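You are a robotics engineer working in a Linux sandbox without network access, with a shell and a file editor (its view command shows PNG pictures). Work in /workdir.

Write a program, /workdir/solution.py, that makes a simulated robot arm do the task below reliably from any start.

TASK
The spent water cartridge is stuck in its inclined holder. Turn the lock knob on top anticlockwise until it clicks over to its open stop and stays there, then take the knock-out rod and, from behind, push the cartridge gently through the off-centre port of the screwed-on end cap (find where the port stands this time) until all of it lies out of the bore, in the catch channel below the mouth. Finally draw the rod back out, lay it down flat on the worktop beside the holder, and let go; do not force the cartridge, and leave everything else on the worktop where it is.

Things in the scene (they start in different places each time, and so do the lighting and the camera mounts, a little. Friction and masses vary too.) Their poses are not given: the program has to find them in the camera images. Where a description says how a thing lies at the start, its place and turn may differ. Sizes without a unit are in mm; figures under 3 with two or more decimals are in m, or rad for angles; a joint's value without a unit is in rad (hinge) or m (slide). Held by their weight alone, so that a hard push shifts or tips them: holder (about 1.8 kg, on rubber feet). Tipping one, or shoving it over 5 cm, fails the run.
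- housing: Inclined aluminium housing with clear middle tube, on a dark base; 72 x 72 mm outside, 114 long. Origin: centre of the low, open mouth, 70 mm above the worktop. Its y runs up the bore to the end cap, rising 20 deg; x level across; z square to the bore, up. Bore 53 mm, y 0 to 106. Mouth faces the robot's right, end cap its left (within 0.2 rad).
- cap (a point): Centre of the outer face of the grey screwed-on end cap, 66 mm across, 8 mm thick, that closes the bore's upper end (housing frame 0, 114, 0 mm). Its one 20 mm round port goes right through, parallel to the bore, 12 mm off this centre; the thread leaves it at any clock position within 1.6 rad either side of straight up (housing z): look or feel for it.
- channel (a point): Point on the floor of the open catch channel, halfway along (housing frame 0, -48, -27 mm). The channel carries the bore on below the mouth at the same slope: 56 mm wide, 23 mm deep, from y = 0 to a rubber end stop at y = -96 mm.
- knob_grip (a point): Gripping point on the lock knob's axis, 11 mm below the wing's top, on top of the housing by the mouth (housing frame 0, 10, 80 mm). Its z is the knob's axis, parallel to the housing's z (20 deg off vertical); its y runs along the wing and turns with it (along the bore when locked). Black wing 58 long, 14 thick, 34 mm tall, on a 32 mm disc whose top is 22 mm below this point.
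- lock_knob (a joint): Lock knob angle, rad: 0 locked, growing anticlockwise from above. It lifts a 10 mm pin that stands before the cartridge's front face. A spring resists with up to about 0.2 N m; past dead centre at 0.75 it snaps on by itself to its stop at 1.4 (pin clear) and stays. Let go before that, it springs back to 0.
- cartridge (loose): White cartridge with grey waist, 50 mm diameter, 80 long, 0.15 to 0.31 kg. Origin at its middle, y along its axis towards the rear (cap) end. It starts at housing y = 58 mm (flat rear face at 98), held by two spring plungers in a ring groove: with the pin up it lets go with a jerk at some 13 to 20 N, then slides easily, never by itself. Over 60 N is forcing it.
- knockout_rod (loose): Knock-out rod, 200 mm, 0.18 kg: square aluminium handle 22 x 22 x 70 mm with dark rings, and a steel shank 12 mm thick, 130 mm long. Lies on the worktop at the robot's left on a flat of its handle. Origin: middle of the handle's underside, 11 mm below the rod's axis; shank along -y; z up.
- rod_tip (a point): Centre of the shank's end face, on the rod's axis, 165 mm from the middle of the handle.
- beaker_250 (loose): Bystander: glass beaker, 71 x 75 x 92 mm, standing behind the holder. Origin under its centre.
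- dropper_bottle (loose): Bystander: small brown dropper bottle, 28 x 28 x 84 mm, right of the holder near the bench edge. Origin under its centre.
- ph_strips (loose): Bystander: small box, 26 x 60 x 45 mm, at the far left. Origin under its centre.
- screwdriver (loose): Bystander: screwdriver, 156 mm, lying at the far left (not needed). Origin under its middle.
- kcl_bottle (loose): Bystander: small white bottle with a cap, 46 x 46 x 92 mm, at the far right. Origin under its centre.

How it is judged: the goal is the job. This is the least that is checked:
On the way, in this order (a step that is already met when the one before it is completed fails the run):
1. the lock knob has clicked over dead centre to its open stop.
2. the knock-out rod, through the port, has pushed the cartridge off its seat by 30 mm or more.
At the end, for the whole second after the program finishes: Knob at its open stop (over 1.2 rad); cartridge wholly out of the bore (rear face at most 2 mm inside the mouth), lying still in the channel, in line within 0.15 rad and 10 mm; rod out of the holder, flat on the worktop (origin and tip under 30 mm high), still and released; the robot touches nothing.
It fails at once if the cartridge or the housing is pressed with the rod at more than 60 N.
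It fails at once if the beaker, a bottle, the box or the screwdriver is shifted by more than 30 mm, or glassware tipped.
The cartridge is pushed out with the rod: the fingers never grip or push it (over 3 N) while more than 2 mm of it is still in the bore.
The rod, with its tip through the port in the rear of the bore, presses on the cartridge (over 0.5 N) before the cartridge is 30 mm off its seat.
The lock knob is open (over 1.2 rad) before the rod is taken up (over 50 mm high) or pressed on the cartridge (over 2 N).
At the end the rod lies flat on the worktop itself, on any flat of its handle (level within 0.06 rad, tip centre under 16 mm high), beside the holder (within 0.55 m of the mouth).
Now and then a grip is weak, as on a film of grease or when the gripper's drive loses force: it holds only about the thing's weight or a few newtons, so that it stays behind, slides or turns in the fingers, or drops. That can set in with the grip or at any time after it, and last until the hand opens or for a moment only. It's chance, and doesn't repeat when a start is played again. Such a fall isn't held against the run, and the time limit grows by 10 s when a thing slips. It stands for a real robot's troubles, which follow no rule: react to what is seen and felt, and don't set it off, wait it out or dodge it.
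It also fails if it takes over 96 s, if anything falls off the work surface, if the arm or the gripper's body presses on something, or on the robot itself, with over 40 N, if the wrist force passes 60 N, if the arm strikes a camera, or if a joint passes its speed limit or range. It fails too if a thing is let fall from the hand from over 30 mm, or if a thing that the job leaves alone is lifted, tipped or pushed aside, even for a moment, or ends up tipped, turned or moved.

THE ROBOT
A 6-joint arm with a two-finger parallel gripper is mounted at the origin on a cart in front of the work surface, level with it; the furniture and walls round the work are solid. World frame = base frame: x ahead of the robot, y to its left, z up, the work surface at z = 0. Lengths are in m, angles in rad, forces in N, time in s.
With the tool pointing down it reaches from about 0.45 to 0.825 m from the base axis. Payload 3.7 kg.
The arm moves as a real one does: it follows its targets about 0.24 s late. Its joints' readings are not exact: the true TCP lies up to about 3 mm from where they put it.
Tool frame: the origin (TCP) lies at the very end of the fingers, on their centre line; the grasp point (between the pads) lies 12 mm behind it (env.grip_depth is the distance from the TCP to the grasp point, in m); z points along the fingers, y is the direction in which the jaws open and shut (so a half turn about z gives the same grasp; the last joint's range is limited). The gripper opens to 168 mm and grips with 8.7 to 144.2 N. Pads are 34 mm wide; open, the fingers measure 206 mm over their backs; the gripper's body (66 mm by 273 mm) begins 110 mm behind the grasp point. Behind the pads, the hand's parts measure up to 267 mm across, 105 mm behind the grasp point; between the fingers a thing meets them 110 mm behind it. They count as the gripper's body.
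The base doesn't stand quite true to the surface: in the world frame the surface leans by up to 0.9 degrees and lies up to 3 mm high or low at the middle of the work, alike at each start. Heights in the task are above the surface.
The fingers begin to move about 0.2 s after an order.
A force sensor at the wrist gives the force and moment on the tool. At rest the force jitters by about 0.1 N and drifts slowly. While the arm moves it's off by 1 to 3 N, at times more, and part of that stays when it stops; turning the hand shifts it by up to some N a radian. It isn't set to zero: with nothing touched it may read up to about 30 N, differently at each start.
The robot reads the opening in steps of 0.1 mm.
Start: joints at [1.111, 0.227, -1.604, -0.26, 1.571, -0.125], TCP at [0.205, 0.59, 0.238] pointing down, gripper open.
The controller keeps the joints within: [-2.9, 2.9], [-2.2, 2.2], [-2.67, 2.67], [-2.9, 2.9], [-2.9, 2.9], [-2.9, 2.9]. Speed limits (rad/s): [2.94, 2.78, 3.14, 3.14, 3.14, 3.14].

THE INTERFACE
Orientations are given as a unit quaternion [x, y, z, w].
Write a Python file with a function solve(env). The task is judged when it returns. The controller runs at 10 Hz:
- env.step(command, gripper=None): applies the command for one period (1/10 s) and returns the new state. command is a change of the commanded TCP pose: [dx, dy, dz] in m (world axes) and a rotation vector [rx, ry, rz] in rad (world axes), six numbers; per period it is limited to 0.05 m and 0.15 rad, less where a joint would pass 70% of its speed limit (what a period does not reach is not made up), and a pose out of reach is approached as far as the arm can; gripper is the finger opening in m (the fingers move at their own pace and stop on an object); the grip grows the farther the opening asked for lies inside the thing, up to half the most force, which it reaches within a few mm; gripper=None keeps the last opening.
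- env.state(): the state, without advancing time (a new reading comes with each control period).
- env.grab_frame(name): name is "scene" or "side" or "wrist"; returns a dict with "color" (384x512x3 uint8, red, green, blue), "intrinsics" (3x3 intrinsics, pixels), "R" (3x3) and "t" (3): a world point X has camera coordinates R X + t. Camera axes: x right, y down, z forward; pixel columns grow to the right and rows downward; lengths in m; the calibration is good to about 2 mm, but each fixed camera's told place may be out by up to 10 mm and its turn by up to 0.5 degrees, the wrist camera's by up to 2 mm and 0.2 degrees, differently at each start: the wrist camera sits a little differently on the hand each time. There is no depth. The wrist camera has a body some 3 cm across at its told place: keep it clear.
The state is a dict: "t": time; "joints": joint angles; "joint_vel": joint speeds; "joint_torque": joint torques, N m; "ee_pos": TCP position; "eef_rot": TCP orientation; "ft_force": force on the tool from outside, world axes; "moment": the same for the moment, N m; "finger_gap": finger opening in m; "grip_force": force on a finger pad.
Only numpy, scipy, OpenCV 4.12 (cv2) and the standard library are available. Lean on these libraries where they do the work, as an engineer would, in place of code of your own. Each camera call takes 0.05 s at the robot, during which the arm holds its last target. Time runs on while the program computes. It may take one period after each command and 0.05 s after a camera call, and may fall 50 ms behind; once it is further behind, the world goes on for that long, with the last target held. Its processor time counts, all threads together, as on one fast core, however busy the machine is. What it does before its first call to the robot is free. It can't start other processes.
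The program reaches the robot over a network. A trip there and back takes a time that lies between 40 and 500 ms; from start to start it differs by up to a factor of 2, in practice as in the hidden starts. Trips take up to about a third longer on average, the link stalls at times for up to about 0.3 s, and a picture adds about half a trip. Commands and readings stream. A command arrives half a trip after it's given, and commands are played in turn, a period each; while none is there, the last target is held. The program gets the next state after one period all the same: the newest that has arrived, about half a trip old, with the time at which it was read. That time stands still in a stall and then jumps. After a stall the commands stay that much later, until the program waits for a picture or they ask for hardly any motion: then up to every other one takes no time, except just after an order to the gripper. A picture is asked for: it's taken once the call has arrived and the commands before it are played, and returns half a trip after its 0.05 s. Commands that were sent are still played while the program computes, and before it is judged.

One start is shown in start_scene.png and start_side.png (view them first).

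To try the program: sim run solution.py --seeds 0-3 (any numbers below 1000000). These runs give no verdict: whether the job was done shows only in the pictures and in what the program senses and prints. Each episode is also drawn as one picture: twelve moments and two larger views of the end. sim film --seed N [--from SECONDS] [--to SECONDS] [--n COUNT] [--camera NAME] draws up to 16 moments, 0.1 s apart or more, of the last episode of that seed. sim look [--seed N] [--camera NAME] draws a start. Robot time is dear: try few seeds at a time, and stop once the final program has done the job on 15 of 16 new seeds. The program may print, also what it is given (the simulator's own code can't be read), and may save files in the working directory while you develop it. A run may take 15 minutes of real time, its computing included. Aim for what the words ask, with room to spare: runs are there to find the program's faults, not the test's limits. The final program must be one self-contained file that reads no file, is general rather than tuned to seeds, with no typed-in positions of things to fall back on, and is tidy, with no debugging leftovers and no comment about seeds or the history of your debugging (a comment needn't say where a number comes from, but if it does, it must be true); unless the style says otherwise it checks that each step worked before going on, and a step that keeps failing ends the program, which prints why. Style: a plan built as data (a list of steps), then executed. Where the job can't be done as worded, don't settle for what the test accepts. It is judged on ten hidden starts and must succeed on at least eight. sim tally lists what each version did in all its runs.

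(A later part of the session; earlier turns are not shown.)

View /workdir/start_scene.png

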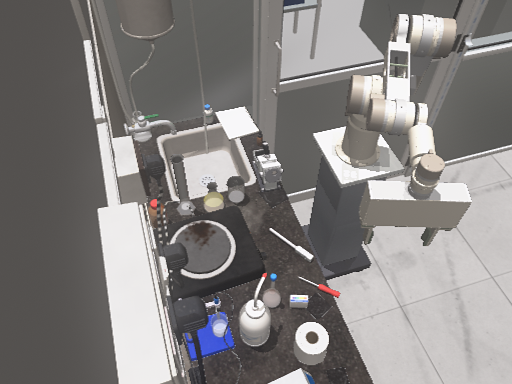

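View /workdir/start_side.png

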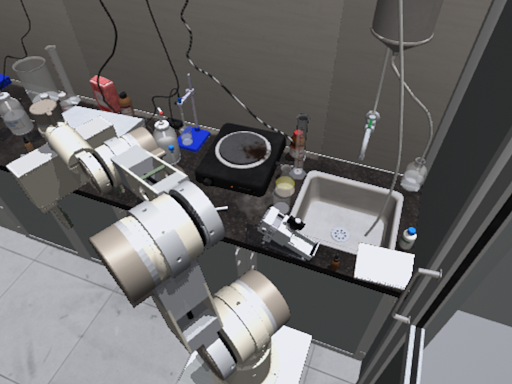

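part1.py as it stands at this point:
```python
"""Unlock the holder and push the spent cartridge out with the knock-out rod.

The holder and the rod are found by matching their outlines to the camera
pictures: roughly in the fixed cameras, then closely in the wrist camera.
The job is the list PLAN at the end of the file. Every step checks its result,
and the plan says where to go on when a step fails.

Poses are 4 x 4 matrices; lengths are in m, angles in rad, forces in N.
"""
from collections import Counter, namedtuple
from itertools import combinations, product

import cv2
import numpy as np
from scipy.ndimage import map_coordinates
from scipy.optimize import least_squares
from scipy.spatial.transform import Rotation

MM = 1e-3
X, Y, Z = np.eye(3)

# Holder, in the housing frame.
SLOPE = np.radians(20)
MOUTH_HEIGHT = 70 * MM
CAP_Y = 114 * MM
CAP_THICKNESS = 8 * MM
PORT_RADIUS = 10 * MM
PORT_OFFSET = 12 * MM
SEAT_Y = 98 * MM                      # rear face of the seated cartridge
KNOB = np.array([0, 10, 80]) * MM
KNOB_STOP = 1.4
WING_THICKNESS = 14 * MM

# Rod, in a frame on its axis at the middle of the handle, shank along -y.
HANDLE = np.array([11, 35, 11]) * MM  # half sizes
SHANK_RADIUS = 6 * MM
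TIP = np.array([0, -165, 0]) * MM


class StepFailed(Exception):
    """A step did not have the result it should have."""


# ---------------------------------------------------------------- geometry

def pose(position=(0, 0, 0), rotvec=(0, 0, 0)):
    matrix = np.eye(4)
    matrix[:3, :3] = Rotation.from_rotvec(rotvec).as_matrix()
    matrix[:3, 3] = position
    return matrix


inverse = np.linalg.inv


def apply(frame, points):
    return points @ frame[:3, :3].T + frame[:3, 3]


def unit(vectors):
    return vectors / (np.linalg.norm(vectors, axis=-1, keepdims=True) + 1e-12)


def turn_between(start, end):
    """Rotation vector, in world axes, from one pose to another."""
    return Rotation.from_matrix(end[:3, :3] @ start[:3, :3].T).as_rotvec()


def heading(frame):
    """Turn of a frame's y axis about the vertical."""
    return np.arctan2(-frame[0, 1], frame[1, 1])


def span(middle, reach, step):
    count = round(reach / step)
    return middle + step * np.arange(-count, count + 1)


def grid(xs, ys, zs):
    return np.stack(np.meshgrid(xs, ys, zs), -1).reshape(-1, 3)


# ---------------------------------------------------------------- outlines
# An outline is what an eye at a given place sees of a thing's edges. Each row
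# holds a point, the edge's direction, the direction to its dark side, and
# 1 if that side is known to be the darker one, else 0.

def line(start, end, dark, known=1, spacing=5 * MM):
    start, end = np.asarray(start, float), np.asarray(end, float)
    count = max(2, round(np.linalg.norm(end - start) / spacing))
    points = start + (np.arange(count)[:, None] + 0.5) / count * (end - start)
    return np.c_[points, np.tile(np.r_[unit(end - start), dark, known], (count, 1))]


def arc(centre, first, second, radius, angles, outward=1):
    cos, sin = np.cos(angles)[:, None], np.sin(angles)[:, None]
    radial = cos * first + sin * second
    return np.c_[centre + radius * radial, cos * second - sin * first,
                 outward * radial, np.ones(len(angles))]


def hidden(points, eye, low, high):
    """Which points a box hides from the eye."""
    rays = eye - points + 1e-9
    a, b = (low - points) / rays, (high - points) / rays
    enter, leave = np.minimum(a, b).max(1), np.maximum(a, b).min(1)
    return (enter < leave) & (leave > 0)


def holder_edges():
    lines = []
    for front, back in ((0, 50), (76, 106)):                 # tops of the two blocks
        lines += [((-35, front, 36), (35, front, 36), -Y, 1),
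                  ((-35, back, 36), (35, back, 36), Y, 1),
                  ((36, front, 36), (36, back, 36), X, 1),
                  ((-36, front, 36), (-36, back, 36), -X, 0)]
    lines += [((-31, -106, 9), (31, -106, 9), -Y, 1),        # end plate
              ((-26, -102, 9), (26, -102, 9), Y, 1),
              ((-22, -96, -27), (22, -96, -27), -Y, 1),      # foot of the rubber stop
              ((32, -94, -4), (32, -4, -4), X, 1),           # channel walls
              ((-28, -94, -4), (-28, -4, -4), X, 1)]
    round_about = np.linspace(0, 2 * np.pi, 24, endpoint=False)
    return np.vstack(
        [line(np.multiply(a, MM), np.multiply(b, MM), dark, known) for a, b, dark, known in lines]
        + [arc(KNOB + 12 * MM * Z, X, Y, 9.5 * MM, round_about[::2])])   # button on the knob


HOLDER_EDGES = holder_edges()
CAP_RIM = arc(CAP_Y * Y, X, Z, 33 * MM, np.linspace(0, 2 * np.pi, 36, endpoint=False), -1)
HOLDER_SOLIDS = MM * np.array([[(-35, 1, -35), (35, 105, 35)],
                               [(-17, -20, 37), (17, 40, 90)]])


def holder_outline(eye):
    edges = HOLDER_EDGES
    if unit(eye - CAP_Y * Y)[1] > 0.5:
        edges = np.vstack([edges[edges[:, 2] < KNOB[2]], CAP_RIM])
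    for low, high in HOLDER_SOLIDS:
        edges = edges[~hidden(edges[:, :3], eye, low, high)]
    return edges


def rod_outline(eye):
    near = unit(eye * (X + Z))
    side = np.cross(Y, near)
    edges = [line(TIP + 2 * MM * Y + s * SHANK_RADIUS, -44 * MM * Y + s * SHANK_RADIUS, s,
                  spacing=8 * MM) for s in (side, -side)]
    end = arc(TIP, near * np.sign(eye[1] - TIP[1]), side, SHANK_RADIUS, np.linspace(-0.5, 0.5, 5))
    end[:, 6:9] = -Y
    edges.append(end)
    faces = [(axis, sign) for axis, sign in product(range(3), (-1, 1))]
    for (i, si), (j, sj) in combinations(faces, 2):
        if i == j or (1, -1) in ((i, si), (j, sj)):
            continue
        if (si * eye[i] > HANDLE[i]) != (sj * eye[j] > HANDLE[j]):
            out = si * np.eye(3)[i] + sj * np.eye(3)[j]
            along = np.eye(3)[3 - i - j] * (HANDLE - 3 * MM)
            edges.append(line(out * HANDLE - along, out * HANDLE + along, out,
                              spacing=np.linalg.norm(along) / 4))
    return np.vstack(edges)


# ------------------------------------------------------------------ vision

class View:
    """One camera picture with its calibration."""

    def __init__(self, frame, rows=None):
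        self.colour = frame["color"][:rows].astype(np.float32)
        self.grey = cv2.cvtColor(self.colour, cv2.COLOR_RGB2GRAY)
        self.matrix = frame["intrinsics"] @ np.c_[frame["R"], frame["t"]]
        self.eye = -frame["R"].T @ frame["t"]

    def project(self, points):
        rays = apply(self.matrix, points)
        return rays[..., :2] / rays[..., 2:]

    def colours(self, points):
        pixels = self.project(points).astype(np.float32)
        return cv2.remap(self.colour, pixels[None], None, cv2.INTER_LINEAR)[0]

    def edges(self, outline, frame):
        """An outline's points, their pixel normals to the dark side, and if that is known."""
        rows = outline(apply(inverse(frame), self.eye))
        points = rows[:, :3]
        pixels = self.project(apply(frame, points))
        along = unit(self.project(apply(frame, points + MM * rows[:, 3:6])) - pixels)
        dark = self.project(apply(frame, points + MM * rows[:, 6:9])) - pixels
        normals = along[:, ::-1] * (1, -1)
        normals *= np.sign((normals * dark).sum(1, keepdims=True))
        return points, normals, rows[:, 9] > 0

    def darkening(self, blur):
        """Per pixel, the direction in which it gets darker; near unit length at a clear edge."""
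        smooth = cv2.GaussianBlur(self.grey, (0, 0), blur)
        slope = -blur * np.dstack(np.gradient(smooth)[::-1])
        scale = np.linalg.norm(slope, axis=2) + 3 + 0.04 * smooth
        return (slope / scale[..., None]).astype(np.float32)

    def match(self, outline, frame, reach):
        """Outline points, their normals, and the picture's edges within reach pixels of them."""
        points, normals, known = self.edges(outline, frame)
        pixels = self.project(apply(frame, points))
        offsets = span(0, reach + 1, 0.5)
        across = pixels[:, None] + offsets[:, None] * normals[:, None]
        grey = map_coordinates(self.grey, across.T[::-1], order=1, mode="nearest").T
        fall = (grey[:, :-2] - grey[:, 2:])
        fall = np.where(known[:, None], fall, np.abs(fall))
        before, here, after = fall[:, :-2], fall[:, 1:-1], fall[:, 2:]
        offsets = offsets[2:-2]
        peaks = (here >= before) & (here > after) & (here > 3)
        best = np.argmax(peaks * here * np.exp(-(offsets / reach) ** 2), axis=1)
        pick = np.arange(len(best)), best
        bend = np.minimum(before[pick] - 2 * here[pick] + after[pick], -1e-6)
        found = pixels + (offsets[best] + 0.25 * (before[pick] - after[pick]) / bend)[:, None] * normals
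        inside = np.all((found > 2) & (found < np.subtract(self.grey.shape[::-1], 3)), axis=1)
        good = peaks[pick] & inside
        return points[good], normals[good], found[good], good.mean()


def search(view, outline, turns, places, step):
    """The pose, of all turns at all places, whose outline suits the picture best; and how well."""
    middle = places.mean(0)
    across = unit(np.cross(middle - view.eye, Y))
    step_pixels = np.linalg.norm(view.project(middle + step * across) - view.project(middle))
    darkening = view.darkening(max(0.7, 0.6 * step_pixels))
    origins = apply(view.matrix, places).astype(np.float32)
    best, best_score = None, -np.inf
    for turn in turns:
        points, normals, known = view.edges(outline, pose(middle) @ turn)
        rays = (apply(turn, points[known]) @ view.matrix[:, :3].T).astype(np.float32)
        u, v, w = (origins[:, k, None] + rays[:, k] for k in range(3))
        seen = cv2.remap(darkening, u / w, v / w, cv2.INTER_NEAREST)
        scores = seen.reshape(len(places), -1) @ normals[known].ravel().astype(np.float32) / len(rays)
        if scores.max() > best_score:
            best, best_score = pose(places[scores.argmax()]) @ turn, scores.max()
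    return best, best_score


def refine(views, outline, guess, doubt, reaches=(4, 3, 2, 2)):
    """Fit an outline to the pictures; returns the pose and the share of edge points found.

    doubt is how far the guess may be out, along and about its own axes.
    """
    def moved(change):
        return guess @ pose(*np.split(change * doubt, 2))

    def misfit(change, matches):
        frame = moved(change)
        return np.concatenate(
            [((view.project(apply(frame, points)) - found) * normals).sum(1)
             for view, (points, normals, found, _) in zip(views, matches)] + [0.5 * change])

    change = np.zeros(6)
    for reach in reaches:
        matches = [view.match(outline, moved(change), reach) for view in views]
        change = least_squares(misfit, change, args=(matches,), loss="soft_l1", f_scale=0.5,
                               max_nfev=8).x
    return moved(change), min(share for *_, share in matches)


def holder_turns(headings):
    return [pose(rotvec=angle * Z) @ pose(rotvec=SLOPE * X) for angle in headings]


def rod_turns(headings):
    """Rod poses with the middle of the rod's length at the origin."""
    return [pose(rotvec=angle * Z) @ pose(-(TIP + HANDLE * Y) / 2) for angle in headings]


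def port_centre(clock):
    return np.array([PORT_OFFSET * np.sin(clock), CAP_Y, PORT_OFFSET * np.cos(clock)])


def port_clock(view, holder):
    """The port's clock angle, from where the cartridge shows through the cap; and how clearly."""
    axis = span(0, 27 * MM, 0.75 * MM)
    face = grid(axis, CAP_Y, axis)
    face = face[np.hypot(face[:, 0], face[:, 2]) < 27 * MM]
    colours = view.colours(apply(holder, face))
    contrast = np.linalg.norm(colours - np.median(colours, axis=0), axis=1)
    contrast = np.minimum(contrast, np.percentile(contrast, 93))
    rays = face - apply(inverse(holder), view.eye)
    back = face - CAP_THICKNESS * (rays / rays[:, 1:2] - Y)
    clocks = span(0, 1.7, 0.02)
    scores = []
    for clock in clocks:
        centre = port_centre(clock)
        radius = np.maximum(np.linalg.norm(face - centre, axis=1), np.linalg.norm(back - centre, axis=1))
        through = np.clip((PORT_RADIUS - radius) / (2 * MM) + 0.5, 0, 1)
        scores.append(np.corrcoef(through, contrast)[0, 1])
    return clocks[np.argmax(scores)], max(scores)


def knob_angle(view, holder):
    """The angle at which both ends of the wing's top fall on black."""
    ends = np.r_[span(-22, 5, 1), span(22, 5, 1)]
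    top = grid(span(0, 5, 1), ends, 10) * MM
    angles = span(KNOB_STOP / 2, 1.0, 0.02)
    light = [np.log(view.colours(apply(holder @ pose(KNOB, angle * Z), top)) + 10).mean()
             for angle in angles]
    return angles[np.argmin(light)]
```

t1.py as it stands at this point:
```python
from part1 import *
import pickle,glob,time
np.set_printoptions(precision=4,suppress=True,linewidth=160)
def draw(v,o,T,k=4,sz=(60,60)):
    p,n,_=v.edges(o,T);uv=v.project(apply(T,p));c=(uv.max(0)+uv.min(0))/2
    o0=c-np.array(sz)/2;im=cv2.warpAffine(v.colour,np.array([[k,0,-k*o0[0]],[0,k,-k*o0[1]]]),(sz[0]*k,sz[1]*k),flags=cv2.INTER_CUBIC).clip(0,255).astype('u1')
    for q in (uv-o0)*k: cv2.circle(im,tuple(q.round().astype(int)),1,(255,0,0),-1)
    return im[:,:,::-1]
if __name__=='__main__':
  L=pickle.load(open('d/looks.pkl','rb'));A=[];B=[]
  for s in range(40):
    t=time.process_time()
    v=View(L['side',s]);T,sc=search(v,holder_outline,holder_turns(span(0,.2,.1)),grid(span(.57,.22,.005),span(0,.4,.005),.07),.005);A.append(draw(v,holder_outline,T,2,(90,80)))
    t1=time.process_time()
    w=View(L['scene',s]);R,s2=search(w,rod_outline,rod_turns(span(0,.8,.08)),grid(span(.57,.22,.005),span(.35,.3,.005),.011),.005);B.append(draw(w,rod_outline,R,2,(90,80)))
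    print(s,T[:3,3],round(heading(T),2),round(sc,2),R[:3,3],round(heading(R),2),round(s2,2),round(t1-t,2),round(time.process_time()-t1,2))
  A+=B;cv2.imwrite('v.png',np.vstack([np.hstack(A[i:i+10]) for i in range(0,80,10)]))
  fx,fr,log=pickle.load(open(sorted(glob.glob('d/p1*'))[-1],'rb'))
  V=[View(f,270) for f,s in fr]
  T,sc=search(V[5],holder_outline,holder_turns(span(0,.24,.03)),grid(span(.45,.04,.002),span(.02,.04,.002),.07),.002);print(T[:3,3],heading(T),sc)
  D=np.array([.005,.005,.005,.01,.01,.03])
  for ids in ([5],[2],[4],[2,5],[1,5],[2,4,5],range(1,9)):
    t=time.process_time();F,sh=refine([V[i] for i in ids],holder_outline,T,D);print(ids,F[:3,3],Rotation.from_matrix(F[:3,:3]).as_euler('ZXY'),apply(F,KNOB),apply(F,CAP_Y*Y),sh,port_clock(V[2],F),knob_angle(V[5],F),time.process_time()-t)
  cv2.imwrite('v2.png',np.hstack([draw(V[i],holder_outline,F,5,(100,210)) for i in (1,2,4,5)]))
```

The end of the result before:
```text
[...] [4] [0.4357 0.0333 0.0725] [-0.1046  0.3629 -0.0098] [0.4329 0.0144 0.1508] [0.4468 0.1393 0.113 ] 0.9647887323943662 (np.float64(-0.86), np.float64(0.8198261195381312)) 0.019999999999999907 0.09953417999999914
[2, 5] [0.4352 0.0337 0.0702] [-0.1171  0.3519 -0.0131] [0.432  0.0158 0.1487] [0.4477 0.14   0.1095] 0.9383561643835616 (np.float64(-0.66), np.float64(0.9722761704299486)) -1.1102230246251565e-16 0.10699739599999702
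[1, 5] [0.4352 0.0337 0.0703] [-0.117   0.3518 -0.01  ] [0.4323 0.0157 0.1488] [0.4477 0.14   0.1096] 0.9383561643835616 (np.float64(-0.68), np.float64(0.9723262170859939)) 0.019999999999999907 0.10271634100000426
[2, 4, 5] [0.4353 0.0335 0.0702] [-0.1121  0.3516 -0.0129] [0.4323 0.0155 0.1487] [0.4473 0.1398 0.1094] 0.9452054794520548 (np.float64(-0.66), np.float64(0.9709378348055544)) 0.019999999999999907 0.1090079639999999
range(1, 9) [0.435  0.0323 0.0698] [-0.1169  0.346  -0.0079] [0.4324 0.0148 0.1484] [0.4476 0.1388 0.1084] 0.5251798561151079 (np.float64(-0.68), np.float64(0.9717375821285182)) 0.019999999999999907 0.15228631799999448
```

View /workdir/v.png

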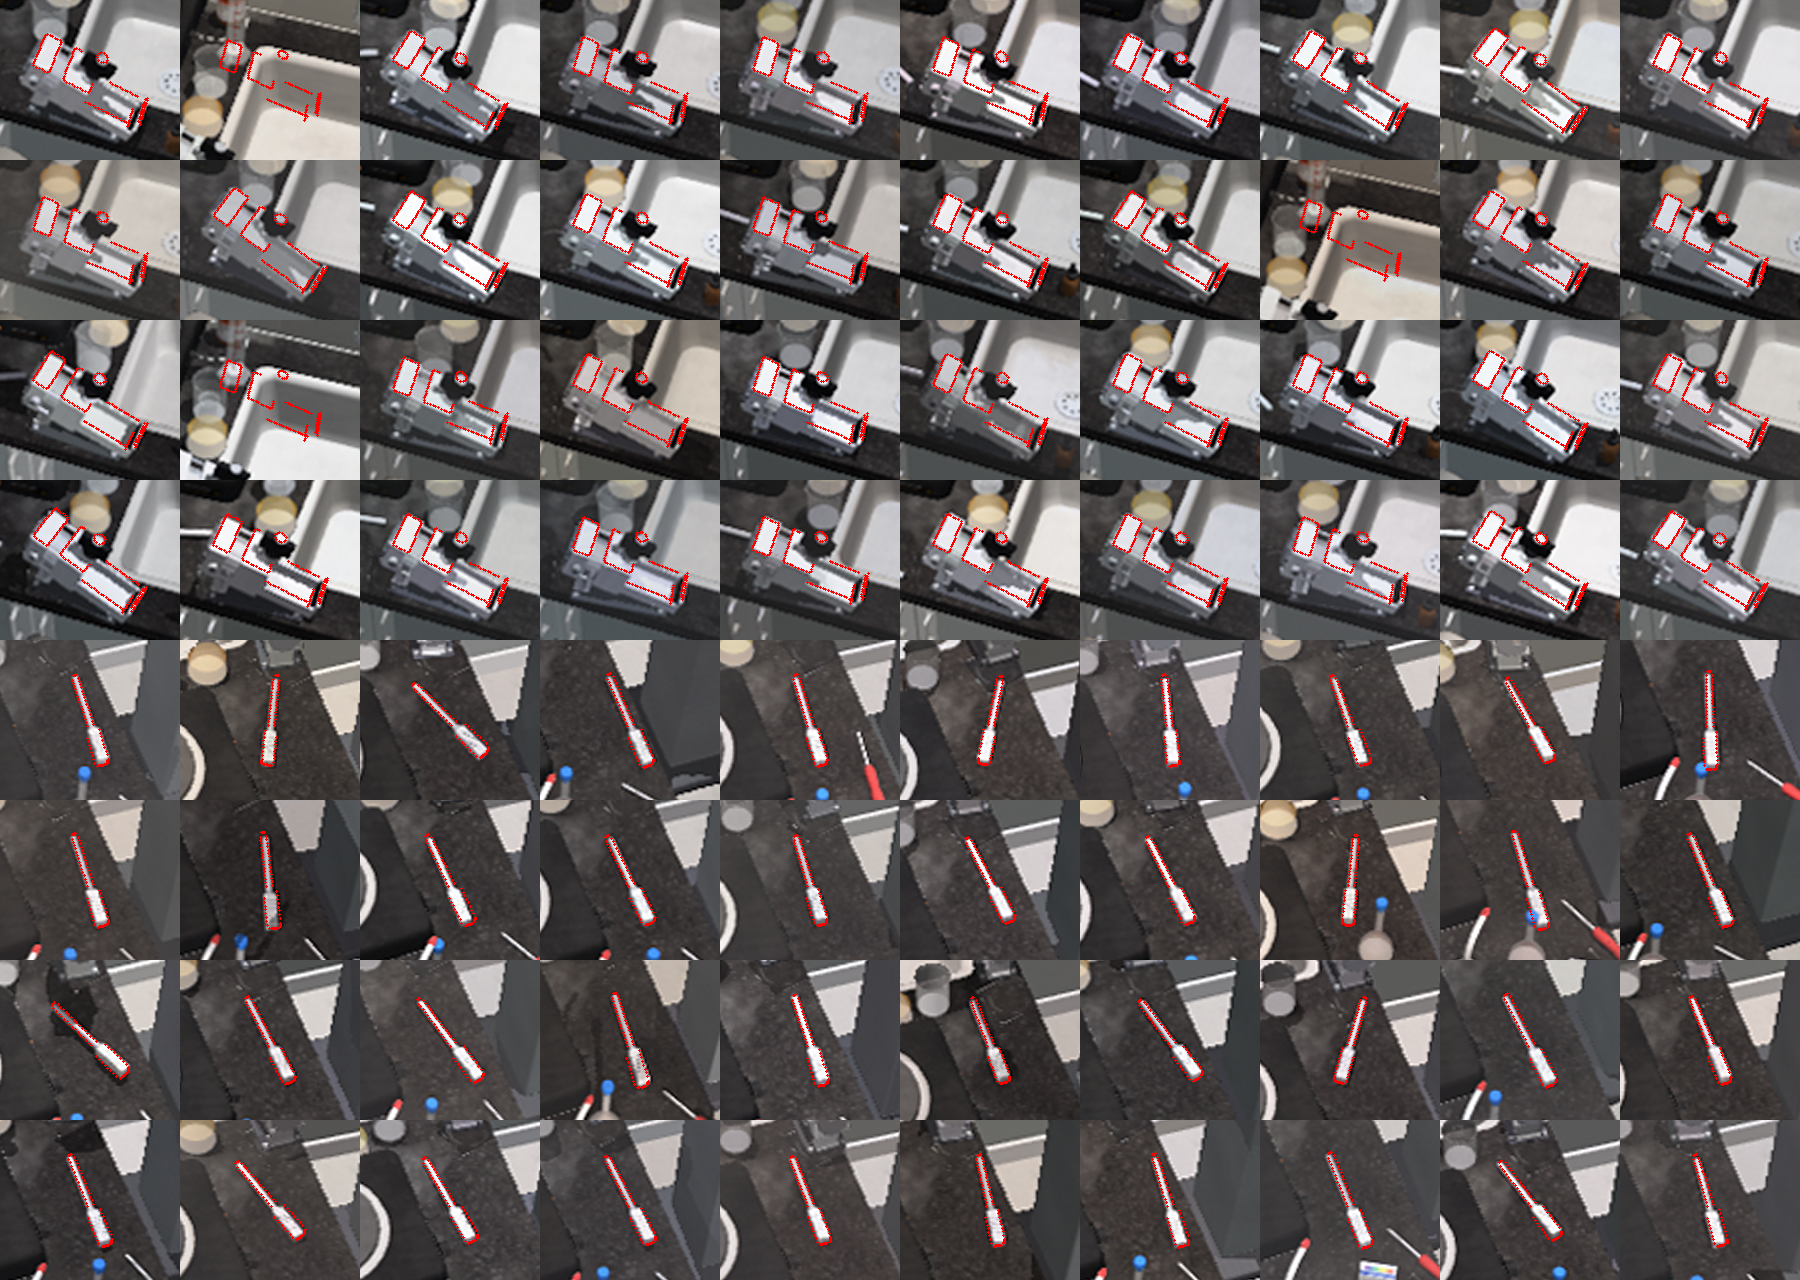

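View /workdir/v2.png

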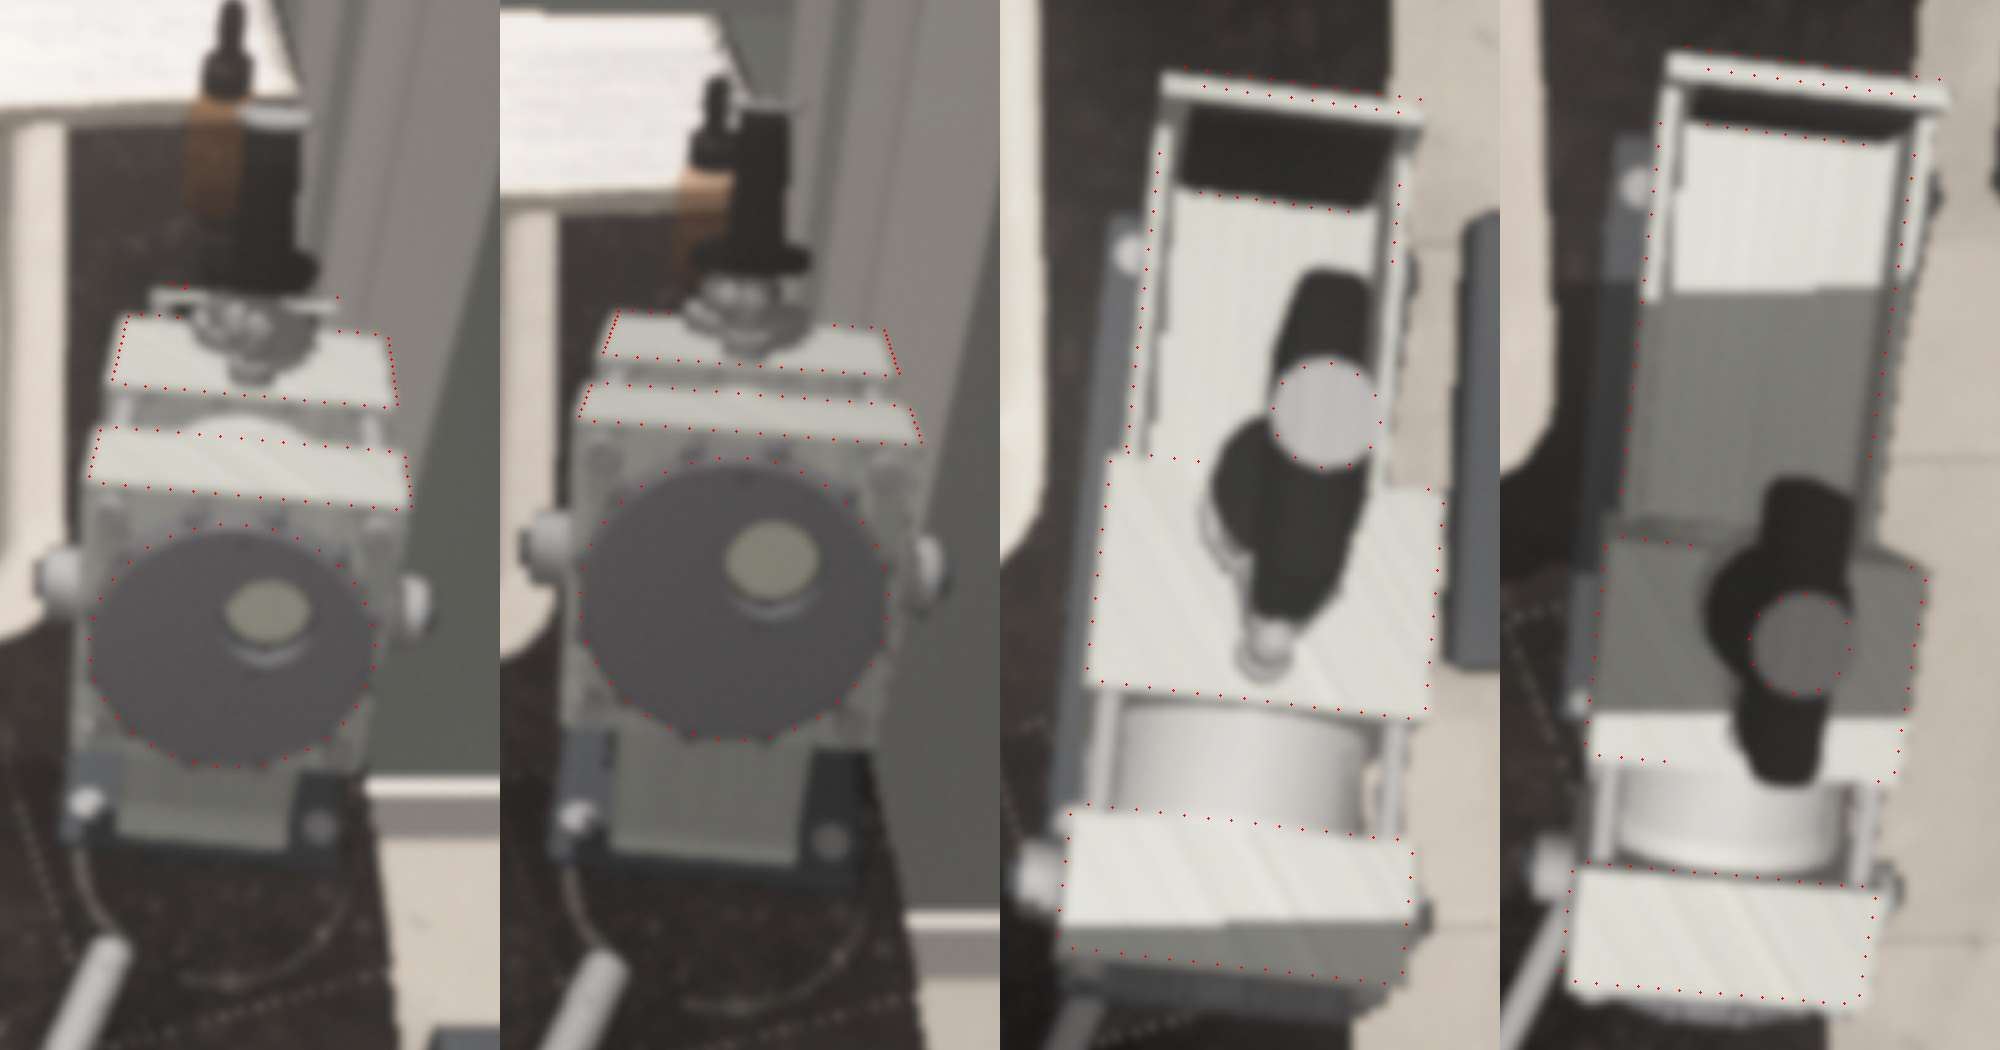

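```bash
cd /workdir; python3 - <<'E'
s=open('part1.py').read()
s=s.replace('''def refine(views''','''def likely_places(view, places, light, dark, count):
    """The places round which the given offsets fall best on light and on dark."""
    def brightness(offsets):
        pixels = view.project(places[:, None] + offsets).astype(np.float32)
        return np.log(cv2.remap(view.grey, pixels, None, cv2.INTER_LINEAR, borderValue=100) + 10).mean(1)

    return places[np.argsort(brightness(dark) - brightness(light))[:count]]


def refine(views''')
s=s.replace('''def port_centre''','''def spot_holder(view):
    """Search the arm's reach for the holder, whose black knob stands on light blocks."""
    turn, = holder_turns([0])
    light = grid((-25, 0, 25), (-70, 84, 98), 0) * MM
    light[:, 2] = np.where(light[:, 1] > 0, 36, -20) * MM
    dark = KNOB + grid(-7, (-20, -10, 0, 10, 20), (-15, -5)) * MM
    places = likely_places(view, REACH + MOUTH_HEIGHT * Z, apply(turn, light), apply(turn, dark), 60)
    return search(view, holder_outline, holder_turns(span(0, 0.2, 0.05)), places, 5 * MM)


def spot_rod(view, headings):
    """Search the arm's reach for the rod, lying light on the dark worktop."""
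    ring = arc(np.zeros(3), X, Y, 20 * MM, np.linspace(0, 2 * np.pi, 8, endpoint=False))[:, :3]
    places = likely_places(view, REACH + HANDLE * Z, np.zeros((1, 3)), ring, 2000)
    return search(view, rod_outline, rod_turns(headings), places, 5 * MM)


def port_centre''')
s=s.replace('''class View:''','''REACH = grid(span(0.575, 0.225, 5 * MM), span(0, 0.65, 5 * MM), 0)


class View:''')
open('part1.py','w').write(s)
E
cat > t2.py <<'E'
from t1 import *
L=pickle.load(open('d/looks.pkl','rb'))
for s in range(40):
    t=time.process_time();T,sc=spot_holder(View(L['side',s]));R,s2=spot_rod(View(L['scene',s]),span(0,np.pi,.06))
    print(s,T[:3,3],round(heading(T),2),round(sc,2),R[:3,3],round(heading(R),2),round(s2,2),round(time.process_time()-t,2))
E
python3 t2.py
cat > part2.py <<'E'

# ------------------------------------------------------------------- robot

HAND = np.eye(4)                      # fingers down a thing's z, jaws across it, camera towards its -y
HAND[:3, :3] = np.column_stack([-Y, -X, -Z])
WRIST_ROWS = 268                      # the gripper's body fills the picture below this row
PERIOD = 0.1


class Arm:
    """Smooth straight moves, waits and pictures."""

    def __init__(self, env):
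        self.env = env
        self.state = env.state()
        self.target = self.reading()
        self.mount = inverse(self._camera(env.grab_frame("wrist"))) @ self.target

    @staticmethod
    def _camera(frame):
        return inverse(np.r_[np.c_[frame["R"], frame["t"]], [[0, 0, 0, 1]]])

    def reading(self):
        return pose(self.state["ee_pos"], Rotation.from_quat(self.state["eef_rot"]).as_rotvec())

    @property
    def force(self):
        return np.array(self.state["ft_force"])

    def send(self, target, opening=None):
        command = np.r_[target[:3, 3] - self.target[:3, 3], turn_between(self.target, target)]
        self.state = self.env.step(command, gripper=opening)
        self.target = target

    def hold(self, periods):
        for _ in range(periods):
            self.send(self.target)

    def move(self, goal, speed=0.25, turn_rate=1.1, opening=None, stop=None):
        """Go straight to a pose; False if stop() ended the move on the way."""
        start = self.target
        shift, turn = goal[:3, 3] - start[:3, 3], turn_between(start, goal)
        duration = max(np.linalg.norm(shift) / speed, np.linalg.norm(turn) / turn_rate, PERIOD)
        ramp = 4 if speed > 0.05 else 2
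        pace = np.convolve(np.ones(int(np.ceil(duration / PERIOD))), np.ones(ramp))
        for share in np.cumsum(pace) / pace.sum():
            target = pose(rotvec=share * turn) @ start
            target[:3, 3] = start[:3, 3] + share * shift
            self.send(target, opening)
            opening = None
            if stop and stop():
                return False
        return True

    def grip(self, opening):
        """Order an opening and wait until the fingers have come to rest."""
        before = self.state["finger_gap"]
        self.send(self.target, opening)
        for _ in range(25):
            last = self.state
            self.hold(1)
            gap = self.state["finger_gap"]
            resting = self.state["t"] > last["t"] and abs(gap - last["finger_gap"]) < 0.3 * MM
            if abs(gap - opening) < MM or (resting and abs(gap - before) > 2 * MM):
                break
        return gap

    def look(self, rest=5):
        """Come to rest and take a wrist picture; it carries the hand's pose at that moment."""
        self.hold(rest)
        frame = self.env.grab_frame("wrist")
        self.state = self.env.state()
        view = View(frame, WRIST_ROWS)
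        view.hand = self._camera(frame) @ self.mount
        return view


# ------------------------------------------------------------------- steps

OPENING = 44 * MM
ROD_GRASP = pose(np.array([0, -15, -7]) * MM) @ HAND
TRAVEL_HEIGHT = 0.19
STANDOFF_Y = CAP_Y + 12 * MM
PUSHED_Y = -8 * MM


def require(condition, reason):
    if not condition:
        raise StepFailed(reason)


def doubt(along, about):
    return np.r_[np.multiply(along, MM), about]


def at_height(frame, height):
    return pose((height - frame[2, 3]) * Z) @ frame


class Job:
    """What is known about the scene, and the steps that act on it."""

    def __init__(self, env):
        self.env = env
        self.arm = Arm(env)
        self.holder = self.rod = self.port = self.held = None
        self.knob = 0.0

    def survey(self):
        self.holder, score = spot_holder(View(self.env.grab_frame("side")))
        require(score > 0.2, "the side camera does not show the holder")
        self.rod, score = spot_rod(View(self.env.grab_frame("scene")), span(0, np.pi, 0.06))
        require(score > 0.5, "the scene camera does not show the rod")

    def _seek_holder(self, view, reach):
        x, y, z = self.holder[:3, 3]
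        places = grid(span(x, reach, 2 * MM), span(y, reach, 2 * MM), z)
        holder, score = search(view, holder_outline, holder_turns(span(0, 0.27, 0.03)), places, 2 * MM)
        dbg('seek holder', holder, score)
        require(score > 0.3, "the wrist camera does not show the holder")
        return holder

    def measure_holder(self):
        arm = self.arm
        arm.move(self.holder @ pose(np.array([0, 210, 10]) * MM, -1.3 * X) @ HAND, turn_rate=1.3, opening=2 * OPENING)
        behind = arm.look()
        arm.move(self.holder @ pose(np.array([0, 35, 140]) * MM) @ HAND, opening=OPENING)
        above = arm.look()
        holder = self._seek_holder(above, 40 * MM)
        holder, share = refine([behind, above], holder_outline, holder, doubt((5, 5, 5), (0.01, 0.01, 0.03)), (5, 4, 3, 2))
        dbg('both', holder, share)
        require(share > 0.6, "the holder's outline does not fit the pictures")
        seen_behind, _ = refine([behind], holder_outline, holder, doubt((3, 1, 3), (0.003, 0.003, 0.01)), (3, 2))
        clock, clarity = port_clock(behind, seen_behind)
        require(clarity > 0.6, "the port does not show on the cap")
        self.port = port_centre(clock)
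        self.holder, _ = refine([above], holder_outline, holder, doubt((3, 3, 0.1), (0.0003, 0.0003, 0.02)), (3, 2))
        dbg('behind', seen_behind, clock, clarity)
        dbg('above', self.holder, knob_angle(above, self.holder))

    def turn_knob(self):
        arm = self.arm

        def hand_at(angle, height):
            return self.holder @ pose(KNOB + height * Z, angle * Z) @ HAND

        clear, gripping = 30 * MM, -14 * MM
        arm.move(hand_at(self.knob, clear), opening=OPENING)
        arm.move(hand_at(self.knob, gripping), speed=0.08)
        arm.hold(1)
        gap = arm.grip(WING_THICKNESS - 5 * MM)
        dbg('gap', gap)
        arm.move(hand_at(KNOB_STOP - 0.12, gripping), turn_rate=0.7)
        arm.hold(2)
        arm.grip(OPENING)
        arm.move(hand_at(KNOB_STOP - 0.12, clear + 10 * MM), speed=0.15)

    def check_knob(self):
        self.arm.move(self.holder @ pose(np.array([0, 120, 130]) * MM) @ HAND)
        view = self.arm.look()
        self.holder, share = refine([view], holder_outline, self.holder, doubt((3, 3, 0.1), (0.0003, 0.0003, 0.02)), (6, 4, 2, 2))
        self.knob = knob_angle(view, self.holder)
        dbg('after', self.holder, share, self.knob)
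        require(self.knob > 1.2, f"the knob stands at {self.knob:.2f} rad, not at its open stop")

    def grasp_rod(self):
        arm = self.arm
        arm.move(at_height(self.rod @ pose(-70 * MM * Y) @ HAND, TRAVEL_HEIGHT), opening=2 * OPENING)
        high = arm.look()
        rod, score = spot_rod(high, span(heading(self.rod), 0.24, 0.04))
        dbg('rod', rod, score)
        require(score > 0.45, "the wrist camera does not show the rod")
        rod, share = refine([high], rod_outline, rod, doubt((5, 5, 0.1), (0.001, 0.001, 0.05)))
        dbg('rod', rod, share)
        arm.move(pose(25 * MM * Z) @ rod @ ROD_GRASP, opening=OPENING)
        low = arm.look()
        rod, share = refine([high, low], rod_outline, rod, doubt((5, 5, 3), (0.005, 0.001, 0.05)), (6, 4, 2, 2))
        dbg('rod', rod, share)
        self.rod = rod
        arm.move(rod @ ROD_GRASP, speed=0.05)
        arm.hold(1)
        gap = arm.grip(2 * HANDLE[0] - 6 * MM)
        view = arm.look(rest=0)
        self.held = inverse(view.hand) @ rod
        self.grasped_at = arm.target
        dbg('gap', gap, self.held)
        self._see_held(view)

    def _see_held(self, view):
        rod, share = refine([view], rod_outline, view.hand @ self.held, doubt((3, 5, 0.2), (0.03, 0.001, 0.02)), (6, 4, 2, 2))
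        held = inverse(view.hand) @ rod
        dbg('held', held[:3, 3], apply(held, TIP), share, self.arm.force, self.arm.state['grip_force'])

    def lift_rod(self):
        self.arm.move(pose(20 * MM * Z) @ self.arm.target, speed=0.1)
        self._see_held(self.arm.look(3))
        self.arm.move(at_height(self.arm.target, TRAVEL_HEIGHT))

    def _tip_at(self, y):
        return self.holder @ pose(self.port * (X + Z) + y * Y - TIP) @ inverse(self.held)

    def push(self):
        arm = self.arm
        arm.move(self._tip_at(STANDOFF_Y + 20 * MM))
        for y, speed in ((STANDOFF_Y, .05), (CAP_Y - 5 * MM, .02), (SEAT_Y - 14 * MM, .012), (40 * MM, .035), (PUSHED_Y, .035)):
            arm.move(self._tip_at(y), speed)
            view = arm.look()
            self._see_held(view)
            if y < .05:
                h, sh = refine([view], holder_outline, self.holder, doubt((3, 3, 0.1), (0.0003, 0.0003, 0.02)), (6, 4, 2, 2))
                dbg('holder', h, sh)

    def withdraw(self):
        self.arm.move(self._tip_at(STANDOFF_Y + 20 * MM), speed=0.09)

    def lay(self):
        arm = self.arm
        arm.move(at_height(self.grasped_at, TRAVEL_HEIGHT - .03))
        arm.move(pose(10 * MM * Z) @ self.grasped_at, speed=.15)
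        arm.move(pose(-1 * MM * Z) @ self.grasped_at, speed=.01)
        arm.hold(8)
        arm.grip(OPENING)
        arm.move(at_height(self.grasped_at, TRAVEL_HEIGHT))
        arm.look()


def dbg(*a):
    print('  ', *[np.r_[v[:3, 3] * 1000, Rotation.from_matrix(v[:3, :3]).as_euler('ZXY')].round(3).tolist() if getattr(v, 'shape', 0) == (4, 4) else v if isinstance(v, str) else np.round(v, 4) for v in a])


def solve(env):
    job = Job(env)
    for f in (Job.survey, Job.measure_holder, Job.turn_knob, Job.check_knob, Job.grasp_rod, Job.lift_rod, Job.push, Job.withdraw, Job.lay):
        print(f.__name__, round(env.state()['t'], 1))
        f(job)
E
cat > wrap.py <<'E'

_solve=solve
def solve(env):
    import pickle,time
    class P:
        grip_depth=env.grip_depth
        log=[];fr=[]
        def state(s): return env.state()
        def step(s,c,gripper=None):
            st=env.step(c,gripper=gripper);s.log.append((np.array(c),gripper,st));return st
        def grab_frame(s,n):
            f=env.grab_frame(n);s.fr.append((n,f,env.state()));return f
    p=P();key='%05d'%(abs(env.state()['ft_force'][0])*1e4%1e5);print('LOG',key)
    try: _solve(p)
    finally: pickle.dump((p.log,p.fr),open('d/r_%s.pkl'%key,'wb'))
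E
cat > show.py <<'E'
import pickle,sys,cv2,numpy as np
np.set_printoptions(precision=2,suppress=True,linewidth=160)
log,fr=pickle.load(open('d/r_%s.pkl'%sys.argv[1],'rb'))
C=[cv2.putText(f['color'][:280,76:436,::-1].copy(),'%d %.1f'%(i,s['t']),(3,14),0,.5,(0,0,255),1) for i,(n,f,s) in enumerate(fr) if i>2]
while len(C)%5:C.append(C[0]*0)
im=np.vstack([np.hstack(C[i:i+5]) for i in range(0,len(C),5)])
t=np.array([s['t'] for _,_,s in log]);F=np.array([s['ft_force'] for _,_,s in log]);F-=F[45]
G=np.array([[s['grip_force']/4,s['finger_gap']*500,s['ee_pos'][2]*100] for _,_,s in log])
pl=np.full((500,1800,3),255,'u1');k=1790/t[-1]
for v in range(-20,31,10): cv2.line(pl,(0,300-v*9),(1800,300-v*9),(200,200,200));cv2.putText(pl,str(v),(0,300-v*9),0,.4,(0,0,0))
for v in range(0,int(t[-1]),2): cv2.line(pl,(int(v*k),0),(int(v*k),500),(225,225,225));cv2.putText(pl,str(v),(int(v*k),495),0,.4,(0,0,0))
for y,c in zip(np.c_[F,G].T,[(0,0,255),(0,160,0),(255,0,0),(0,0,0),(200,0,200),(0,180,230)]): cv2.polylines(pl,[np.c_[t*k,300-9*y].astype('i4')],0,c)
cv2.imwrite('v.png',np.vstack([im,pl]))
if len(sys.argv)>2:
    p=log[0][2]['ee_pos'].copy()
    for c,g,s in log:
        p=p+c[:3]
        if float(sys.argv[2])<=s['t']<=float(sys.argv[3]): print('%.2f'%s['t'],p*1000,s['ee_pos']*1000,s['ft_force'],s['moment'],round(s['grip_force'],1),round(s['finger_gap']*1000,1),g)
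E
cat part1.py part2.py wrap.py > dev.py; sim run dev.py --seeds 1
```

```text
0 [ 0.435 -0.02   0.07 ] -0.05 0.52 [0.4639 0.3799 0.011 ] -0.06 0.79 0.53
1 [0.435 0.025 0.07 ] -0.1 0.32 [0.5465 0.3244 0.011 ] -0.42 0.76 0.49
2 [0.44  0.025 0.07 ] -0.15 0.37 [0.4671 0.3608 0.011 ] 0.36 0.81 0.48
3 [ 0.435 -0.005  0.07 ] 0.05 0.46 [0.43  0.455 0.011] -0.0 0.76 0.37
4 [ 0.435 -0.02   0.07 ] 0.05 0.44 [0.5189 0.3699 0.011 ] -0.06 0.79 0.4
5 [0.435 0.02  0.07 ] 0.1 0.38 [0.5334 0.3158 0.011 ] -0.54 0.76 0.43
6 [0.44  0.045 0.07 ] -0.05 0.49 [0.4955 0.3531 0.011 ] -0.24 0.79 0.49
7 [0.435 0.04  0.07 ] -0.1 0.51 [0.5339 0.3699 0.011 ] -0.06 0.77 0.41
8 [0.435 0.025 0.07 ] -0.2 0.48 [0.4622 0.3295 0.011 ] 0.12 0.79 0.42
9 [0.44  0.025 0.07 ] -0.05 0.38 [0.5292 0.4471 0.011 ] -0.3 0.73 0.42
10 [ 0.435 -0.005  0.07 ] 0.05 0.41 [0.4739 0.4149 0.011 ] -0.06 0.79 0.42
11 [0.44 0.02 0.07] -0.15 0.33 [0.4942 0.4421 0.011 ] -0.3 0.76 0.43
12 [0.445 0.06  0.07 ] -0.1 0.54 [0.5311 0.4149 0.011 ] 0.06 0.75 0.42
13 [ 0.435 -0.015  0.07 ] -0.0 0.41 [0.5111 0.3899 0.011 ] 0.06 0.8 0.4
14 [0.435 0.04  0.07 ] 0.1 0.34 [0.5189 0.3549 0.011 ] -0.06 0.79 0.42
15 [0.43 0.   0.07] -0.05 0.48 [0.4661 0.3399 0.011 ] 0.06 0.8 0.45
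16 [0.44  0.045 0.07 ] -0.05 0.42 [0.5022 0.3695 0.011 ] 0.12 0.81 0.42
17 [ 0.44 -0.01  0.07] 0.05 0.3 [0.5265 0.3344 0.011 ] -0.42 0.72 0.44
18 [0.435 0.005 0.07 ] -0.15 0.4 [0.5139 0.4899 0.011 ] -0.06 0.76 0.36
19 [0.435 0.    0.07 ] -0.0 0.43 [0.45  0.455 0.011] -0.0 0.79 0.39
20 [0.445 0.06  0.07 ] -0.1 0.42 [0.4685 0.3744 0.011 ] 0.42 0.8 0.45
21 [0.43 0.   0.07] 0.15 0.36 [0.4772 0.3595 0.011 ] 0.12 0.77 0.42
22 [0.435 0.045 0.07 ] 0.1 0.47 [0.4595 0.4231 0.011 ] 0.24 0.79 0.45
23 [0.44 0.03 0.07] -0.0 0.35 [0.4989 0.4299 0.011 ] -0.06 0.8 0.42
24 [0.435 0.01  0.07 ] 0.1 0.37 [0.4589 0.3849 0.011 ] -0.06 0.8 0.39
25 [ 0.44  -0.025  0.07 ] -0.0 0.38 [0.525 0.295 0.011] -0.0 0.79 0.4
26 [ 0.435 -0.005  0.07 ] -0.05 0.43 [0.4495 0.3581 0.011 ] 0.24 0.79 0.41
27 [0.435 0.    0.07 ] -0.0 0.37 [0.5234 0.2958 0.011 ] -0.54 0.8 0.44
28 [ 0.44  -0.025  0.07 ] -0.15 0.37 [0.4872 0.4645 0.011 ] 0.12 0.78 0.4
29 [0.435 0.02  0.07 ] -0.05 0.41 [0.49  0.345 0.011] -0.0 0.8 0.4
30 [0.435 0.055 0.07 ] -0.15 0.41 [0.48  0.42  0.011] -0.0 0.81 0.43
31 [0.44 0.05 0.07] 0.05 0.45 [0.4908 0.3471 0.011 ] 0.3 0.79 0.42
32 [0.44  0.025 0.07 ] -0.05 0.5 [0.5372 0.3595 0.011 ] 0.12 0.79 0.4
33 [0.43 0.03 0.07] 0.15 0.37 [0.4611 0.3999 0.011 ] 0.06 0.79 0.43
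34 [0.425 0.05  0.07 ] 0.15 0.47 [0.515 0.34  0.011] -0.0 0.8 0.43
35 [0.44 0.03 0.07] -0.05 0.42 [0.4478 0.3695 0.011 ] -0.12 0.79 0.44
36 [0.44 0.01 0.07] -0.0 0.41 [0.4528 0.4245 0.011 ] -0.12 0.74 0.44
37 [ 0.43 -0.01  0.07] 0.15 0.44 [0.5   0.465 0.011] -0.0 0.76 0.38
38 [0.44  0.005 0.07 ] -0.05 0.41 [0.4858 0.3171 0.011 ] 0.3 0.79 0.37
39 [0.44  0.055 0.07 ] -0.1 0.5 [0.4878 0.3795 0.011 ] -0.12 0.78 0.42
seed 1: ran (43.28 s, 0.36 s of it while the program computed)
  peaks (forces smoothed over 0.04 s; joint_speed as a share of its limit): {'wrist_N': 40.07, 'joint_speed': 0.43}
  printed:
    LOG 18592
    survey 0.2
    measure_holder 0.8
       seek holder [435.0, 33.0, 70.0, -0.12, 0.349, 0.0] 0.5621
       both [435.127, 33.72, 69.951, -0.122, 0.352, -0.005] 0.9128
       behind [437.573, 34.425, 70.455, -0.1, 0.355, -0.013] -0.68 0.9535
       above [434.437, 33.596, 70.21, -0.109, 0.352, -0.009] -0.0
    turn_knob 6.5
       gap 0.0138
    check_knob 12.5
       after [436.177, 33.603, 71.233, -0.106, 0.352, -0.01] 0.6053 1.42
    grasp_rod 14.8
       rod [539.11, 320.363, 11.0, -0.38, 0.0, 0.0] 0.8016
       rod [537.175, 318.974, 11.04, -0.388, 0.0, -0.0] 1.0
       rod [536.578, 318.099, 14.708, -0.391, 0.006, 0.0] 0.7463
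       gap 0.0217 [-14.215, 0.316, -5.946, 1.571, -0.0, -3.141]
       held [-0.0116 -0.0006 -0.0059] [0.1532 0.0008 0.003 ] 0.6269 [-2.929  -8.3021  1.0388] 63.0569
    lift_rod 20.1
       held [-0.0117 -0.0005 -0.0059] [0.1531 0.0008 0.0025] 0.6269 [-0.7998 -7.4941 -7.3304] 63.0557
    push 22.2
       held [-0.0123 -0.0005 -0.0059] [0.1525 0.0006 0.0007] 0.6269 [-1.6123 -8.5669 -6.6144] 63.0544
       held [-0.0148 -0.0002 -0.0059] [0.15   0.0006 0.0018] 0.6418 [-1.3543 -8.3307 -6.6282] 63.0544
       held [-0.0152 -0.0002 -0.0059] [0.1496 0.0006 0.0021] 0.4925 [-1.481  -8.4983 -6.7371] 63.0568
       held [-0.0178 -0.0004 -0.0059] [ 0.1472  0.0003 -0.0033] 0.3731 [-1.4787 -8.4328 -6.7195] 63.056
       holder [436.798, 33.301, 72.799, -0.107, 0.353, -0.01] 0.373
       held [-0.0143  0.0014 -0.0059] [ 1.506e-01 -1.000e-04 -4.400e-03] 0.1493 [-1.6296 -8.6433 -6.4953] 63.0557
       holder [436.337, 33.133, 73.102, -0.107, 0.353, -0.01] 0.4857
    withdraw 33.3
    lay 35.4
seed 1 drawn, picture: /workdir/pics/film_3_1.png
1 run
```

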